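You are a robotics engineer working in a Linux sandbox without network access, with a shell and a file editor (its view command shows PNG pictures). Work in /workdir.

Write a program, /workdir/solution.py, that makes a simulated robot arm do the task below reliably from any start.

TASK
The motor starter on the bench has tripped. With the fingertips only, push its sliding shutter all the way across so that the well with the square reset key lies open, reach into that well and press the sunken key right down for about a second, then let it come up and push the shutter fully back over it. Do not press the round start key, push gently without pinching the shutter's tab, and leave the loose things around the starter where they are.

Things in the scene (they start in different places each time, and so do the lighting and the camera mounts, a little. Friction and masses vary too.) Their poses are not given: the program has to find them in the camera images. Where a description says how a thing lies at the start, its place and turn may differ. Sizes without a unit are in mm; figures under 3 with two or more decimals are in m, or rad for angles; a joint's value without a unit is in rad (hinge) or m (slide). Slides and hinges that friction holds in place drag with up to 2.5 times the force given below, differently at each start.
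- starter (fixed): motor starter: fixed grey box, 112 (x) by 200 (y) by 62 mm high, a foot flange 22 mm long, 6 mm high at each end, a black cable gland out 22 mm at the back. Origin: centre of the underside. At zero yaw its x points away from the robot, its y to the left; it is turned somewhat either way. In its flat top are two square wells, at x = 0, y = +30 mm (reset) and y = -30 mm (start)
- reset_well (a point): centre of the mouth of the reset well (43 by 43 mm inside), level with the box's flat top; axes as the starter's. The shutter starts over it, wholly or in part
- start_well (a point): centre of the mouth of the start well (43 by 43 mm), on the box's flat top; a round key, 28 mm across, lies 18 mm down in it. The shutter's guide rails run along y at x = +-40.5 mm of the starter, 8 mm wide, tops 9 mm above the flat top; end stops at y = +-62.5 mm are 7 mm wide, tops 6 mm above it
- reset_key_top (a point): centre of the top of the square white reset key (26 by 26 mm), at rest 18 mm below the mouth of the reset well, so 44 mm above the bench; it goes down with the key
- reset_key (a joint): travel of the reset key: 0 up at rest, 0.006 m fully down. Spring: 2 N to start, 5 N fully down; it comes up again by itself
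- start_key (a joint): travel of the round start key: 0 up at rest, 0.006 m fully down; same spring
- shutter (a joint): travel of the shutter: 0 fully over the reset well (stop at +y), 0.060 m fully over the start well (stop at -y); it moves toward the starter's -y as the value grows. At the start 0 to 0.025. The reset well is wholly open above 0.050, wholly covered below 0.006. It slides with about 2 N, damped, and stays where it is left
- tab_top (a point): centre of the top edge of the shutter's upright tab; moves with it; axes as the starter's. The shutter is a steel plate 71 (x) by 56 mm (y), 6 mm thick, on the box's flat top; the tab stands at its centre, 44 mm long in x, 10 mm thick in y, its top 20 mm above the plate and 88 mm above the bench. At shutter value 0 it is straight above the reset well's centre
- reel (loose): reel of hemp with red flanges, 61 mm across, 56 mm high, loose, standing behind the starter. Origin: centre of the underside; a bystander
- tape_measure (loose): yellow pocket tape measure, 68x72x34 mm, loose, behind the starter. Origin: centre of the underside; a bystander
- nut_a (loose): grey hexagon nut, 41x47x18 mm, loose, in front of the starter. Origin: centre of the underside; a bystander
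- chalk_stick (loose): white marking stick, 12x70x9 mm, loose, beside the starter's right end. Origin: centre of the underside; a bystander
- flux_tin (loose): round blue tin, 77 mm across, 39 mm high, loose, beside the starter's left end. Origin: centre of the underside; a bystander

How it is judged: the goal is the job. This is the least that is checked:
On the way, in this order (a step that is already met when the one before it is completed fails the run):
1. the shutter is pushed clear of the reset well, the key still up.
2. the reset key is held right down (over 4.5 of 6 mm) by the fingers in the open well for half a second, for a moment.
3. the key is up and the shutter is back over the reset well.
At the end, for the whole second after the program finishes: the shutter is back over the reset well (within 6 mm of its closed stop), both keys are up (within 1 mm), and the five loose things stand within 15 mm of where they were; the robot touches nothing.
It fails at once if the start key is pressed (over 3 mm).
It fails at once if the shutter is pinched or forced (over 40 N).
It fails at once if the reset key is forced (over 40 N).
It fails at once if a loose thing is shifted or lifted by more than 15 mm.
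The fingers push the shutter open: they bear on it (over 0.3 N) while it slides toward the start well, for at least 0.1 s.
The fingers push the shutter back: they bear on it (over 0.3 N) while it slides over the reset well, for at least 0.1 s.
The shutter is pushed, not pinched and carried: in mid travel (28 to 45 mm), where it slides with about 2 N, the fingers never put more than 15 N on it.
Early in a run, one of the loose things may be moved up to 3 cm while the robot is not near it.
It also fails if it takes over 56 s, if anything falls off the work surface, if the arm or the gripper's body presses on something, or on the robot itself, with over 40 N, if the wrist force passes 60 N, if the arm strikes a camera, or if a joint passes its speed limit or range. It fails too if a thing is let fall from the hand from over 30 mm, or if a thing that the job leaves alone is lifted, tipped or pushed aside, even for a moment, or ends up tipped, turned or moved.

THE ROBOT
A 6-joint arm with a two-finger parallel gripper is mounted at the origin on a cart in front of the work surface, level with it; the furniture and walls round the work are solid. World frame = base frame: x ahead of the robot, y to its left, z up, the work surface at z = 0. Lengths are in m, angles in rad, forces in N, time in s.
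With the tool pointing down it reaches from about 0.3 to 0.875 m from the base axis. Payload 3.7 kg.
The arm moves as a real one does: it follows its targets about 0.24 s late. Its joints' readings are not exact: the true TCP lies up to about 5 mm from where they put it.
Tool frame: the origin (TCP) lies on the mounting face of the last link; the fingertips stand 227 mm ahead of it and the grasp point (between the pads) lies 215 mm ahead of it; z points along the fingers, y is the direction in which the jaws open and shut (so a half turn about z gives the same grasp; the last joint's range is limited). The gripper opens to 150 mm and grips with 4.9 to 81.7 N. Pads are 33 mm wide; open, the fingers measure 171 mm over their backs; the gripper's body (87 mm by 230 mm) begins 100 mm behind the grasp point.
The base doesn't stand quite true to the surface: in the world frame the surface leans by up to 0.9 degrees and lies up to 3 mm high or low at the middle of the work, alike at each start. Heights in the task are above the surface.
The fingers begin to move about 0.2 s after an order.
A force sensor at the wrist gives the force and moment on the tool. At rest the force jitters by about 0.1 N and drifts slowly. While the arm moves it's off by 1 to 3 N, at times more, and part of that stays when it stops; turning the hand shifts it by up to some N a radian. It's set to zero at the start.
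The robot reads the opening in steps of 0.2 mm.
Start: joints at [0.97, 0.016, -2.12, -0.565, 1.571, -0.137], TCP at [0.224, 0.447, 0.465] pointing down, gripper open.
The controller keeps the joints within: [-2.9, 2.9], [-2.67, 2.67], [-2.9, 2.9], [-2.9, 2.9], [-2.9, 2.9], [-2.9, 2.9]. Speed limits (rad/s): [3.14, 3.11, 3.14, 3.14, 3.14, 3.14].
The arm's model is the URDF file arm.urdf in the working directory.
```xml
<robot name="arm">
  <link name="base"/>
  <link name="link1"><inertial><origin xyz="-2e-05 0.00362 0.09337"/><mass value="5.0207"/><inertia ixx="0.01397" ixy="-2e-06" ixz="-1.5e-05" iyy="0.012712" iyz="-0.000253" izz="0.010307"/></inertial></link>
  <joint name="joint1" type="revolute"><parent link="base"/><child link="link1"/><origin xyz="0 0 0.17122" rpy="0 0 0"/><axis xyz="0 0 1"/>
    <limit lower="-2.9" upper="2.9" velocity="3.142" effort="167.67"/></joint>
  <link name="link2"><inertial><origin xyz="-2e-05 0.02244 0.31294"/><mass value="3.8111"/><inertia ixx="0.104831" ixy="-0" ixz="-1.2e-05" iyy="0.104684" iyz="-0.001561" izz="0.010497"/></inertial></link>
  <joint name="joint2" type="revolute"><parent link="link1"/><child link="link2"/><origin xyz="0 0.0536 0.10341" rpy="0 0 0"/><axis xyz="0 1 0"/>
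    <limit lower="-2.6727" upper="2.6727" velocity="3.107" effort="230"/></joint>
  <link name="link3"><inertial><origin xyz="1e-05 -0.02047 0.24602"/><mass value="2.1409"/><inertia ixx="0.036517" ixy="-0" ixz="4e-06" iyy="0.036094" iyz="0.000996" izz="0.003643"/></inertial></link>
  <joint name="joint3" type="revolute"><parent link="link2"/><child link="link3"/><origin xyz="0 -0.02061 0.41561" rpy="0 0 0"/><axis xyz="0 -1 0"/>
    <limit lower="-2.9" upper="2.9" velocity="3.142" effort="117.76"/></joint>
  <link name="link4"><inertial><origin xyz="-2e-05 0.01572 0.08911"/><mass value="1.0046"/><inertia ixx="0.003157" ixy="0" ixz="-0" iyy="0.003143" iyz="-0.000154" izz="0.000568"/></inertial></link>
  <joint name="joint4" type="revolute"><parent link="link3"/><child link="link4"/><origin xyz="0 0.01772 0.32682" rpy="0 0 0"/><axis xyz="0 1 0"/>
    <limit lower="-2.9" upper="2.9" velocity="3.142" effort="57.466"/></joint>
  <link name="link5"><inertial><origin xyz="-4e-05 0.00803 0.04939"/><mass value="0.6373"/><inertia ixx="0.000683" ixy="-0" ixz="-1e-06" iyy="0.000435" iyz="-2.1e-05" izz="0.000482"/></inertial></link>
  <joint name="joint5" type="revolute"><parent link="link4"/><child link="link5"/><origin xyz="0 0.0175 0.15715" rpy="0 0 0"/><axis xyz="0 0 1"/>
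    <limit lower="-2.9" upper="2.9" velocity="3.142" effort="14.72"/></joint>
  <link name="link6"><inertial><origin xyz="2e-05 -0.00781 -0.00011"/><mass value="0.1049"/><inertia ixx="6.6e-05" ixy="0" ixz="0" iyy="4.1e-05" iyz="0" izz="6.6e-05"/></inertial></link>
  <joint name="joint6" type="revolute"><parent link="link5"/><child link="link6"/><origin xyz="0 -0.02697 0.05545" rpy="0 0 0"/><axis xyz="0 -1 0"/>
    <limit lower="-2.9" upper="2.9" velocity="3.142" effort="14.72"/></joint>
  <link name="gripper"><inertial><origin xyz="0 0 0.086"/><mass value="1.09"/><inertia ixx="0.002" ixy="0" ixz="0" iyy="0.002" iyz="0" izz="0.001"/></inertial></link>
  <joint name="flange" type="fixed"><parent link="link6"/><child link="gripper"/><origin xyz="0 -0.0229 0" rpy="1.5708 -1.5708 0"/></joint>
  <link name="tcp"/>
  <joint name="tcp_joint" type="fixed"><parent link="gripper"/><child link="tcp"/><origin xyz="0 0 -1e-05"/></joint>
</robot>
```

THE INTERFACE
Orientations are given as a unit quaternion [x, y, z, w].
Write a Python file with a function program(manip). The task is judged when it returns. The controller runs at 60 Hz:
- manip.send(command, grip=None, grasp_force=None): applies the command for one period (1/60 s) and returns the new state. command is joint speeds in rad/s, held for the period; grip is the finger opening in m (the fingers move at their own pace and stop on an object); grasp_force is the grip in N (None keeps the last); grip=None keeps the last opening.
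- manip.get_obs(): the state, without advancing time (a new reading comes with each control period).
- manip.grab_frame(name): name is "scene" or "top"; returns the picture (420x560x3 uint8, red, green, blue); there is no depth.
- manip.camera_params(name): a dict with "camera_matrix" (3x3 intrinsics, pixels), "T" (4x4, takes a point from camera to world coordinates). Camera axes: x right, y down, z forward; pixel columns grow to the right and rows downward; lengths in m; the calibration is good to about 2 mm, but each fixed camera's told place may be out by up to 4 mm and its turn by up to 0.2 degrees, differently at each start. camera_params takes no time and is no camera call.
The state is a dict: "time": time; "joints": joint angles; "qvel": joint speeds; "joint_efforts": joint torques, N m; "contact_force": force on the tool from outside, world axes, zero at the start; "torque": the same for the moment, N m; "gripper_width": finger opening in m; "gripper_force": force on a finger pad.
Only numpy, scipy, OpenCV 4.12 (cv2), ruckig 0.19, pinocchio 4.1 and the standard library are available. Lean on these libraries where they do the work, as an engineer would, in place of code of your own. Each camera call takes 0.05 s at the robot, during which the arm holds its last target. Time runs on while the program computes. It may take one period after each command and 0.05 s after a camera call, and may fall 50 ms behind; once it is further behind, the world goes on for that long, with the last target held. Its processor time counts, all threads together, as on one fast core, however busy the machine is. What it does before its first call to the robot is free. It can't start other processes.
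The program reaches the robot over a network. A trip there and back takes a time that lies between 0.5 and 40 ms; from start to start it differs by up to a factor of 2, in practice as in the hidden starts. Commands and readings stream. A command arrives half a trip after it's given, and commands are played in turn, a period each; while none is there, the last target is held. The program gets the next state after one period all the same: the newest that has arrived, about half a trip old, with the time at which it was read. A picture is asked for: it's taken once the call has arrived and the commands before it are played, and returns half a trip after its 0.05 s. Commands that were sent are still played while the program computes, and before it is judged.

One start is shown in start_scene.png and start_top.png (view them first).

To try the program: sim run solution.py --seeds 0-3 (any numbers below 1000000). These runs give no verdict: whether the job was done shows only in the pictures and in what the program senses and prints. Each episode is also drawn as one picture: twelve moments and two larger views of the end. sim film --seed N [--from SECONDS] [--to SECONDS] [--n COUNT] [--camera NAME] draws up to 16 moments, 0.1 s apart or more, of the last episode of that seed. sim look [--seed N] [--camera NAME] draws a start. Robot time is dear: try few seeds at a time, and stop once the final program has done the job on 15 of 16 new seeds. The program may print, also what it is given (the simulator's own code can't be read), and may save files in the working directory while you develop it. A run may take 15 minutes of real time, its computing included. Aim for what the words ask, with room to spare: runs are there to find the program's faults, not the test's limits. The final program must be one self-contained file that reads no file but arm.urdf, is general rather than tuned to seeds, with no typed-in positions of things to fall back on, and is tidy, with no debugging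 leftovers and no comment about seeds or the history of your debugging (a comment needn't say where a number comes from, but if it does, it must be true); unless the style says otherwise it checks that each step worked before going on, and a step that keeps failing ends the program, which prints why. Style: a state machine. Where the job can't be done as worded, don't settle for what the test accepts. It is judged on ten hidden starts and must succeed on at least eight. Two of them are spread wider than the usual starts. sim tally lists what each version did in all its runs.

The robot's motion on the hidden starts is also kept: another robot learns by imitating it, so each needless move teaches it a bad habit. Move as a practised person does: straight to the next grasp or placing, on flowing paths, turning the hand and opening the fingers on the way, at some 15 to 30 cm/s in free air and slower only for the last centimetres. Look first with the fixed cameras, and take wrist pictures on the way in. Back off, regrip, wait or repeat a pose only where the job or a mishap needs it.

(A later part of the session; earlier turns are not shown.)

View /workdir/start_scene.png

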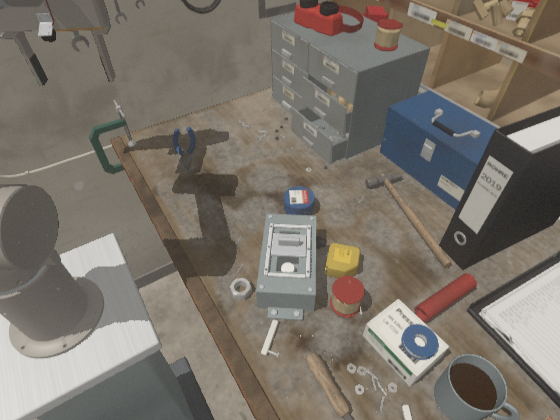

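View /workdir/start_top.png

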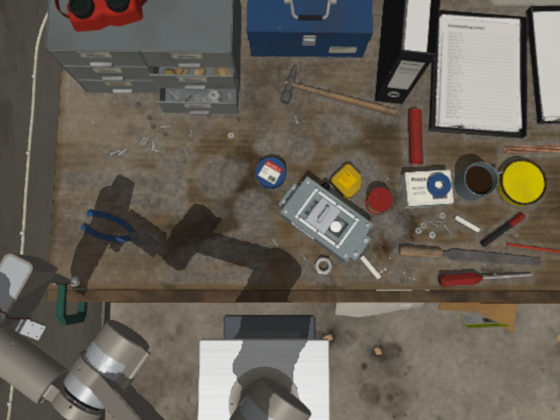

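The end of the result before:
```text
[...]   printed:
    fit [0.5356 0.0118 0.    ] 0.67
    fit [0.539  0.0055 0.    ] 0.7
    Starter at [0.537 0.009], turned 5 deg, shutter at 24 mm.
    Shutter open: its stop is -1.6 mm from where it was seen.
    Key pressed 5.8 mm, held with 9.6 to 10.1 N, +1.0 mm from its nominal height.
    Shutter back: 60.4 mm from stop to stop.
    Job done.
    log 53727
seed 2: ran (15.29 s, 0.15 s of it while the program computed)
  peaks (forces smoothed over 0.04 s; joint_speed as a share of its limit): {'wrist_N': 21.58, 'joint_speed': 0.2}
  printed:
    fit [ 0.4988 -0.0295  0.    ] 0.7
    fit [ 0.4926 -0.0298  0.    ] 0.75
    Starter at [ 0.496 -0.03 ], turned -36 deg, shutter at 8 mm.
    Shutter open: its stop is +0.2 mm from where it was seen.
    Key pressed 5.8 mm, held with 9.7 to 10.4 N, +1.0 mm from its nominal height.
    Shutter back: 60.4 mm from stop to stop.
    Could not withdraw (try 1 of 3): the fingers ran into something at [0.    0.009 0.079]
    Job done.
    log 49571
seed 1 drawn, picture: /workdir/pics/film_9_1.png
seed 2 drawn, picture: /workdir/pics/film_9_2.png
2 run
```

```bash
cd /workdir; mv log_*.pkl dev/; cat > dev/show.py <<'E'
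import pickle,numpy as np,sys
L,off=pickle.load(open(f'/workdir/dev/log_{sys.argv[1]}.pkl','rb'))
a,b,n=float(sys.argv[2]),float(sys.argv[3]),int(sys.argv[4])
for r in L[(L[:,0]>=a)&(L[:,0]<=b)][::n]: print('%5.2f | %6.1f %6.1f %6.1f | %6.2f %6.2f %6.2f | %5.1f %5.1f %5.1f'%tuple(r[:10]))
E
python3 dev/show.py 49571 2 14 4
```

View /workdir/pics/film_9_2.png

```text
 2.00 | -109.2   92.5  152.0 | -171.30 114.11 166.43 |  -1.4  -0.1  -0.3
 2.07 |  -91.9   86.7  148.2 | -154.03 108.33 162.70 |   0.7  -0.0  -0.8
 2.13 |  -74.5   80.9  144.4 | -136.74 102.58 159.00 |  -0.3   0.3  -0.3
 2.20 |  -57.2   75.1  140.6 | -119.42  96.79 155.29 |  -0.7   0.5  -0.6
 2.27 |  -40.3   69.5  136.9 | -102.16  90.99 151.54 |   0.7   0.2  -0.3
 2.33 |  -25.8   64.6  133.5 | -84.93  85.19 147.78 |   0.1   0.5  -0.5
 2.40 |  -14.4   60.8  129.3 | -67.93  79.48 144.12 |  -0.8  -0.4   0.2
 2.47 |   -6.4   58.1  122.6 | -51.91  74.04 140.46 |   0.5  -0.6  -0.3
 2.53 |   -1.7   56.6  114.0 | -37.50  69.20 136.61 |   0.5  -0.3   0.6
 2.60 |   -0.1   56.0  105.1 | -25.36  65.12 131.86 |   0.9  -0.2   0.7
 2.67 |    0.0   56.0   96.2 | -16.02  61.85 125.75 |   0.1  -0.7   0.1
 2.73 |    0.0   56.0   87.9 |  -9.61  59.42 118.41 |   0.7   0.4  -0.7
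 2.80 |    0.0   56.0   81.8 |  -5.11  58.09 110.72 |   0.3  -0.5  -0.6
 2.87 |    0.0   55.8   78.7 |  -2.46  57.20 102.76 |  -0.0  -0.2   0.0
 2.93 |    0.0   54.0   78.0 |  -1.29  56.42  95.17 |  -0.3   0.2  -0.6
 3.00 |    0.0   50.2   78.0 |  -0.75  55.69  89.09 |   0.5  -0.1  -0.3
 3.07 |    0.0   46.2   78.0 |  -0.42  54.66  84.95 |  -0.0   0.0  -0.4
 3.13 |    0.0   42.2   78.0 |  -0.11  52.95  82.53 |   0.2   0.2  -0.0
 3.20 |    0.0   38.2   78.0 |   0.14  50.44  81.18 |   0.1  -0.2   0.1
 3.27 |    0.0   34.2   78.0 |   0.30  47.36  80.33 |   0.2  -0.1   0.0
 3.33 |    0.0   30.2   78.0 |   0.18  43.91  79.30 |   0.6   3.3   2.3
 3.40 |    0.0   26.2   78.0 |   0.29  41.36  79.24 |  -1.9   4.9   4.3
 3.47 |    0.0   22.2   78.0 |   0.33  37.66  79.13 |  -2.1   4.5   4.7
 3.53 |    0.0   18.2   78.0 |   0.37  33.54  79.03 |  -1.1   5.1   4.8
 3.60 |    0.0   14.2   78.0 |   0.42  29.30  78.91 |  -1.3   4.5   5.0
 3.67 |    0.0   10.3   78.0 |   0.47  25.11  78.82 |  -0.9   4.0   4.9
 3.73 |    0.0    6.3   78.0 |   0.49  20.96  78.72 |  -0.9   4.2   4.7
 3.80 |    0.0    2.3   78.0 |   0.50  16.86  78.65 |  -0.9   4.9   5.4
 3.87 |    0.0   -0.3   78.0 |   0.51  12.77  78.59 |  -0.6   4.5   5.2
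 3.93 |    0.0   -0.4   78.0 |   0.52   8.81  78.54 |  -0.1   4.7   5.0
 4.00 |    0.0    0.3   78.0 |   0.53   5.46  78.50 |   0.2   4.6   4.6
 4.07 |    0.0   -0.1   78.0 |   0.55   3.23  78.51 |   0.9   4.1   4.5
 4.13 |    0.0   -1.0   78.0 |   0.55   2.00  78.50 |   0.3   3.9   5.0
 4.20 |    0.0   -1.8   78.0 |   0.53   1.20  78.49 |   0.3   4.1   5.2
 4.27 |    0.0   -2.7   78.0 |   0.53   0.46  78.49 |   0.9   4.4   5.1
 4.33 |    0.0   -3.6   78.0 |   0.51  -0.33  78.49 |   1.4   4.4   4.9
 4.40 |    0.0   -4.4   78.0 |   0.51  -1.19  78.50 |   1.5   4.3   4.6
 4.47 |    0.0   -5.3   78.0 |   0.48  -2.08  78.45 |   1.9   4.5   4.2
 4.53 |    0.0   -6.2   78.0 |   0.48  -2.99  78.43 |   2.0   4.2   4.2
 4.60 |    0.0   -7.0   78.0 |   0.46  -3.88  78.42 |   2.5   4.4   4.2
 4.67 |    0.0   -7.9   78.0 |   0.45  -4.77  78.41 |   2.8   4.4   4.2
 4.73 |    0.0   -8.8   78.0 |   0.45  -5.64  78.43 |   3.2   4.4   4.1
 4.80 |    0.0   -9.6   78.0 |   0.46  -6.52  78.43 |   3.1   4.4   3.6
 4.87 |    0.0  -10.5   78.0 |   0.47  -7.39  78.44 |   3.2   4.3   3.7
 4.93 |    0.0  -11.4   78.0 |   0.46  -8.25  78.44 |   3.3   4.0   3.5
 5.00 |    0.3   -9.5   78.3 |   0.40  -8.32  78.57 |   6.6  10.3  -2.8
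 5.07 |    0.4   -8.1   78.5 |   0.40  -8.35  78.62 |   7.8  12.2  -4.8
 5.13 |    0.3   -6.2   78.4 |   0.40  -8.35  78.61 |   7.8  12.2  -4.9
 5.20 |    0.2   -0.8   78.2 |   0.40  -8.33  78.61 |   6.5   9.1  -4.6
 5.27 |    0.0    7.5   78.1 |   0.42  -8.23  78.60 |   3.2   2.8  -1.2
 5.33 |    0.0   16.7   78.0 |  -0.16  -6.83  78.17 |  -0.1  -0.8  -0.5
 5.40 |   -0.0   24.4   78.0 |  -0.36  -2.13  78.02 |  -0.6  -0.4  -0.0
 5.47 |   -0.0   28.9   77.3 |   0.04   4.80  78.19 |   0.1  -0.6  -0.1
 5.53 |   -0.0   30.2   74.3 |   0.43  12.21  78.33 |  -0.5  -0.2   0.1
 5.60 |   -0.0   30.2   70.5 |   0.68  18.68  78.08 |  -0.4   0.7   0.5
 5.67 |   -0.0   30.2   66.7 |   0.33  23.15  76.60 |   0.3   0.2  -0.2
 5.73 |   -0.0   30.2   62.8 |  -0.08  25.84  74.09 |   0.5  -0.0   0.4
 5.80 |   -0.0   30.2   59.0 |  -0.15  27.49  71.16 |   0.1   0.1   0.2
 5.87 |   -0.0   30.2   55.2 |   0.13  28.59  67.98 |   0.3  -0.8   0.1
 5.93 |   -0.0   30.2   52.5 |   0.64  29.39  64.74 |   0.2  -0.7  -0.1
 6.00 |   -0.0   30.2   52.0 |   0.66  29.73  61.19 |   0.2  -0.2  -0.0
 6.07 |   -0.0   30.2   51.7 |   0.31  29.77  57.80 |  -0.3  -0.3   0.2
 6.13 |   -0.0   30.2   50.8 |   0.07  29.79  55.37 |   0.0  -0.2  -0.2
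 6.20 |   -0.0   30.2   50.0 |   0.09  29.94  53.91 |   0.2   0.1  -0.1
 6.27 |   -0.0   30.2   49.1 |   0.27  30.14  52.97 |   0.5  -0.3   0.1
 6.33 |   -0.0   30.2   48.2 |   0.38  30.26  52.11 |   0.3  -0.1  -0.0
 6.40 |   -0.0   30.2   47.4 |   0.40  30.32  51.20 |   0.2  -0.4  -0.0
 6.47 |   -0.0   30.2   46.5 |   0.37  30.36  50.26 |   0.0   0.0   0.2
 6.53 |   -0.0   30.2   45.6 |   0.34  30.35  49.30 |   0.5  -0.1   0.0
 6.60 |   -0.0   30.2   44.8 |   0.30  30.36  48.36 |   0.1  -0.6  -0.1
 6.67 |   -0.0   30.2   43.9 |   0.27  30.34  47.42 |  -0.0  -0.4  -0.1
 6.73 |   -0.0   30.2   43.0 |   0.27  30.35  46.54 |   0.3   0.1  -0.1
 6.80 |   -0.0   30.2   42.2 |   0.24  30.35  45.62 |   0.4   0.2  -0.0
 6.87 |   -0.0   30.2   41.3 |   0.27  30.36  44.78 |  -0.9  -0.7   2.4
 6.93 |   -0.0   30.2   40.4 |   0.27  30.36  43.96 |  -1.1  -0.9   2.8
 7.00 |   -0.0   30.2   39.8 |   0.27  30.37  43.12 |  -1.2  -1.0   3.0
 7.07 |   -0.0   30.2   39.7 |   0.26  30.36  42.26 |  -1.5  -1.2   3.4
 7.13 |   -0.0   30.2   39.6 |   0.27  30.36  41.51 |  -1.4  -1.1   3.8
 7.20 |   -0.0   30.2   39.5 |   0.26  30.36  40.96 |  -1.6  -1.3   4.1
 7.27 |   -0.0   30.2   39.3 |   0.27  30.36  40.60 |  -1.9  -1.5   4.4
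 7.33 |   -0.0   30.2   39.2 |   0.26  30.37  40.34 |  -2.1  -1.4   4.3
 7.40 |   -0.0   30.2   39.1 |   0.26  30.37  40.12 |  -2.1  -1.5   4.5
 7.47 |   -0.0   30.2   38.9 |   0.26  30.37  39.95 |  -2.1  -1.4   4.6
 7.53 |   -0.0   30.2   38.8 |   0.26  30.36  39.77 |  -2.1  -1.5   4.7
 7.60 |   -0.0   30.2   38.7 |   0.26  30.34  39.60 |  -2.2  -1.5   4.8
 7.67 |   -0.0   30.2   38.5 |   0.25  30.37  39.45 |  -2.2  -1.4   4.8
 7.73 |   -0.0   30.2   38.4 |   0.25  30.36  39.29 |  -2.2  -1.5   4.7
 7.80 |   -0.0   30.2   38.3 |   0.25  30.38  39.15 |  -2.3  -1.6   4.9
 7.87 |   -0.0   30.2   38.1 |   0.24  30.37  39.01 |  -2.7  -1.7   5.8
 7.93 |    0.2   30.3   38.7 |   0.27  30.37  38.96 |  -4.6  -3.0   9.4
 8.00 |    0.3   30.4   39.0 |   0.28  30.38  38.97 |  -4.8  -3.0   9.9
 8.07 |    0.3   30.4   39.0 |   0.30  30.38  38.97 |  -5.0  -3.0  10.0
 8.13 |    0.3   30.4   39.0 |   0.28  30.37  38.96 |  -4.9  -3.0  10.0
 8.20 |    0.3   30.4   39.0 |   0.29  30.38  38.96 |  -4.9  -3.0  10.1
 8.27 |    0.3   30.4   39.0 |   0.28  30.37  38.96 |  -5.0  -3.0  10.0
 8.33 |    0.3   30.4   39.0 |   0.27  30.36  38.94 |  -4.9  -3.1   9.9
 8.40 |    0.3   30.4   39.0 |   0.29  30.38  38.96 |  -4.9  -3.0  10.0
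 8.47 |    0.3   30.4   39.0 |   0.27  30.38  38.95 |  -4.5  -2.8  10.4
 8.53 |    0.3   30.4   39.0 |   0.29  30.38  38.97 |  -4.6  -2.8  10.4
 8.60 |    0.3   30.4   39.0 |   0.27  30.37  38.96 |  -4.5  -2.9  10.4
 8.67 |    0.3   30.4   39.0 |   0.28  30.38  38.95 |  -4.5  -2.9  10.4
 8.73 |    0.3   30.4   39.0 |   0.26  30.37  38.95 |  -4.5  -2.8  10.3
 8.80 |    0.3   30.4   39.0 |   0.28  30.37  38.95 |  -4.5  -2.8  10.3
 8.87 |    0.3   30.4   39.0 |   0.27  30.37  38.95 |  -4.5  -2.8  10.4
 8.93 |    0.3   30.4   39.1 |   0.27  30.37  38.94 |  -4.2  -2.6  10.6
 9.00 |    0.3   30.4   39.2 |   0.26  30.37  38.95 |  -4.1  -2.6  10.6
 9.07 |    0.3   30.4   41.2 |   0.26  30.37  38.95 |  -4.1  -2.7  10.6
 9.13 |    0.3   30.4   46.5 |   0.25  30.36  39.03 |  -0.7  -0.9   5.6
 9.20 |    0.3   30.4   55.2 |   0.23  30.34  39.75 |   1.2   0.5   3.5
 9.27 |    0.3   30.4   65.7 |   0.19  30.31  42.12 |   2.8   1.1   2.0
 9.33 |    0.3   30.4   76.4 |  -0.36  30.06  46.52 |   0.2   0.0  -0.8
 9.40 |    0.2   29.6   86.7 |  -0.93  29.75  52.97 |  -0.2   0.1  -0.2
 9.47 |    0.1   26.2   94.8 |  -0.74  29.85  61.39 |   0.4   0.3  -0.4
 9.53 |    0.0   19.4   99.5 |  -0.47  29.95  70.77 |   0.5   0.2  -0.4
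 9.60 |    0.0    9.2  100.9 |  -0.19  28.93  79.91 |   0.9   0.1  -0.1
 9.67 |    0.0   -4.2  101.0 |   0.28  25.77  87.74 |   0.2   1.1   0.6
 9.73 |    0.0  -19.2  101.0 |   0.99  20.08  93.67 |   0.9   0.6   0.4
 9.80 |    0.0  -33.4  101.0 |   1.07  11.04  97.00 |   0.6   0.3   0.2
 9.87 |    0.0  -44.9  101.0 |   0.64  -0.73  98.42 |  -0.1   0.3   0.1
 9.93 |    0.0  -53.0  101.0 |  -0.14 -13.56  98.76 |   0.4  -0.8  -0.3
10.00 |    0.0  -57.7  100.8 |  -0.34 -25.62  99.22 |  -0.6  -0.6   1.0
10.07 |    0.0  -59.2   98.9 |  -0.36 -36.10  99.64 |   0.1  -0.9   0.9
10.13 |    0.0  -59.3   94.0 |  -0.12 -44.26  99.97 |   0.4  -1.1   0.2
10.20 |    0.0  -59.3   87.6 |   0.35 -49.83  99.66 |   0.2  -1.1  -0.0
10.27 |    0.0  -59.3   82.0 |   0.95 -53.22  98.35 |   0.5  -0.7   0.7
10.33 |    0.0  -59.1   79.4 |   1.10 -55.27  94.96 |   0.5  -0.2   0.3
10.40 |    0.0  -57.2   79.0 |   0.60 -56.67  90.10 |  -0.2  -0.5  -0.1
10.47 |    0.0  -53.5   79.0 |  -0.15 -57.47  85.51 |  -0.3  -0.5  -0.4
10.53 |    0.0  -49.5   79.0 |  -0.41 -57.48  82.43 |  -0.1  -0.3  -0.6
10.60 |    0.0  -45.5   79.0 |  -0.40 -56.33  80.77 |   0.1  -0.5  -0.2
10.67 |    0.0  -41.5   79.0 |  -0.58 -53.97  79.88 |   0.1  -0.0  -0.5
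10.73 |    0.0  -37.5   79.0 |  -0.28 -50.91  79.67 |  -3.1  -5.7   2.9
10.80 |    0.0  -33.5   79.0 |  -0.08 -47.82  79.54 |  -4.3  -5.0   2.4
10.87 |    0.0  -29.5   79.0 |  -0.03 -44.08  79.47 |  -4.0  -5.0   2.7
10.93 |    0.0  -25.5   79.0 |   0.07 -40.22  79.44 |  -4.0  -4.9   2.8
11.00 |    0.0  -21.5   79.0 |   0.09 -36.33  79.38 |  -3.9  -4.8   2.6
11.07 |    0.0  -17.5   79.0 |   0.14 -32.37  79.38 |  -4.2  -5.1   3.1
11.13 |    0.0  -13.5   79.0 |   0.12 -28.42  79.34 |  -4.3  -4.6   2.8
11.20 |    0.0   -9.5   79.0 |   0.14 -24.44  79.35 |  -4.2  -4.6   3.3
11.27 |    0.0   -5.5   79.0 |   0.12 -20.45  79.32 |  -4.4  -4.6   3.0
11.33 |    0.0   -1.5   79.0 |   0.11 -16.44  79.31 |  -4.6  -5.3   2.8
11.40 |    0.0    2.5   79.0 |   0.14 -12.44  79.34 |  -4.2  -5.0   3.5
11.47 |    0.0    5.8   79.0 |   0.11  -8.45  79.31 |  -3.8  -4.7   2.8
11.53 |    0.0    6.9   79.0 |   0.09  -4.51  79.29 |  -4.1  -4.6   2.8
11.60 |    0.0    6.7   79.0 |   0.12  -0.91  79.31 |  -4.4  -4.4   2.7
11.67 |    0.0    7.4   79.0 |   0.10   1.84  79.30 |  -3.9  -4.2   2.2
11.73 |    0.0    8.2   79.0 |   0.10   3.69  79.32 |  -3.6  -4.1   2.5
11.80 |    0.0    9.1   79.0 |   0.10   5.01  79.32 |  -3.5  -4.3   2.6
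11.87 |    0.0   10.0   79.0 |   0.07   6.11  79.30 |  -3.2  -4.3   2.4
11.93 |    0.0   10.8   79.0 |   0.08   7.10  79.31 |  -3.4  -4.3   2.6
12.00 |    0.0   11.7   79.0 |   0.08   8.04  79.31 |  -3.4  -4.4   2.6
12.07 |    0.0   12.6   79.0 |   0.05   8.94  79.28 |  -3.3  -4.2   2.3
12.13 |    0.0   11.8   79.1 |   0.14   9.09  79.23 |  -7.5 -11.6   9.5
12.20 |    0.1    9.0   79.2 |   0.19   9.14  79.19 |  -9.4 -14.8  12.7
12.27 |    0.2    9.1   79.2 |   0.20   9.13  79.20 |  -9.3 -14.6  13.2
12.33 |    0.2    9.1   79.2 |   0.24   9.11  79.19 |  -7.9 -12.1   9.8
12.40 |    0.2    9.1   79.2 |   0.24   9.10  79.17 |  -8.1 -11.2   9.5
12.47 |    0.2    9.1   79.2 |   0.24   9.08  79.15 |  -6.3  -9.5   7.4
12.53 |    0.2    9.1   79.2 |   0.24   9.07  79.13 |  -6.4  -8.9   7.5
12.60 |    0.2    9.1   79.2 |   0.27   9.08  79.16 |  -6.2  -8.6   7.4
12.67 |    0.2    9.1   79.2 |   0.24   9.08  79.13 |  -5.3  -7.8   5.9
12.73 |    0.2    9.1   80.0 |   0.25   9.07  79.13 |  -5.3  -7.8   6.0
12.80 |    0.2    9.1   83.0 |   0.25   9.05  79.11 |  -5.3  -7.5   5.9
12.87 |    0.2    9.1   87.0 |   0.09   9.00  79.25 |   1.3  -3.4  -1.9
12.93 |    0.2    9.1   91.0 |  -0.32   9.01  80.08 |   1.3  -3.1  -3.1
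13.00 |    0.2    9.1   95.0 |  -0.70   9.02  82.07 |   0.3  -3.0  -3.4
13.07 |    0.2    9.1   99.0 |  -0.58   9.07  85.32 |  -0.1  -2.9  -3.3
13.13 |    0.2    9.1  103.0 |  -0.19   9.29  89.27 |  -0.3  -1.6  -1.3
13.20 |    0.2    9.1  107.0 |   0.57  10.27  94.00 |   0.5  -0.1  -0.1
13.27 |    0.2    9.1  111.0 |   0.93  10.43  98.25 |  -0.2   0.7   0.1
13.33 |    0.2    9.1  115.0 |   0.84  10.25 102.05 |   0.1   0.1  -0.3
13.40 |    0.2    9.1  119.0 |   0.72   9.95 105.77 |   0.3  -0.2  -0.2
13.47 |    0.2    9.1  123.0 |   0.62   9.75 109.52 |   0.1  -0.1   0.1
13.53 |    0.2    9.1  126.5 |   0.60   9.62 113.38 |  -0.1   0.2  -0.1
13.60 |    0.2    9.1  127.9 |   0.58   9.52 117.24 |   0.1  -0.6  -0.2
13.67 |    0.2    9.1  128.0 |   0.72   9.52 121.00 |   0.3  -0.1   0.2
13.73 |    0.2    8.4  128.1 |   0.84   9.55 124.00 |   0.1  -0.2   0.0
13.80 |    0.1    5.5  128.4 |   0.80   9.46 125.86 |   0.3  -0.1   0.1
13.87 |    0.0    2.3  128.8 |   0.59   8.89 126.81 |   0.1   0.0  -0.4
13.93 |   -0.0    0.8  129.0 |   0.80   7.77 127.72 |   0.4   0.4  -0.1
```

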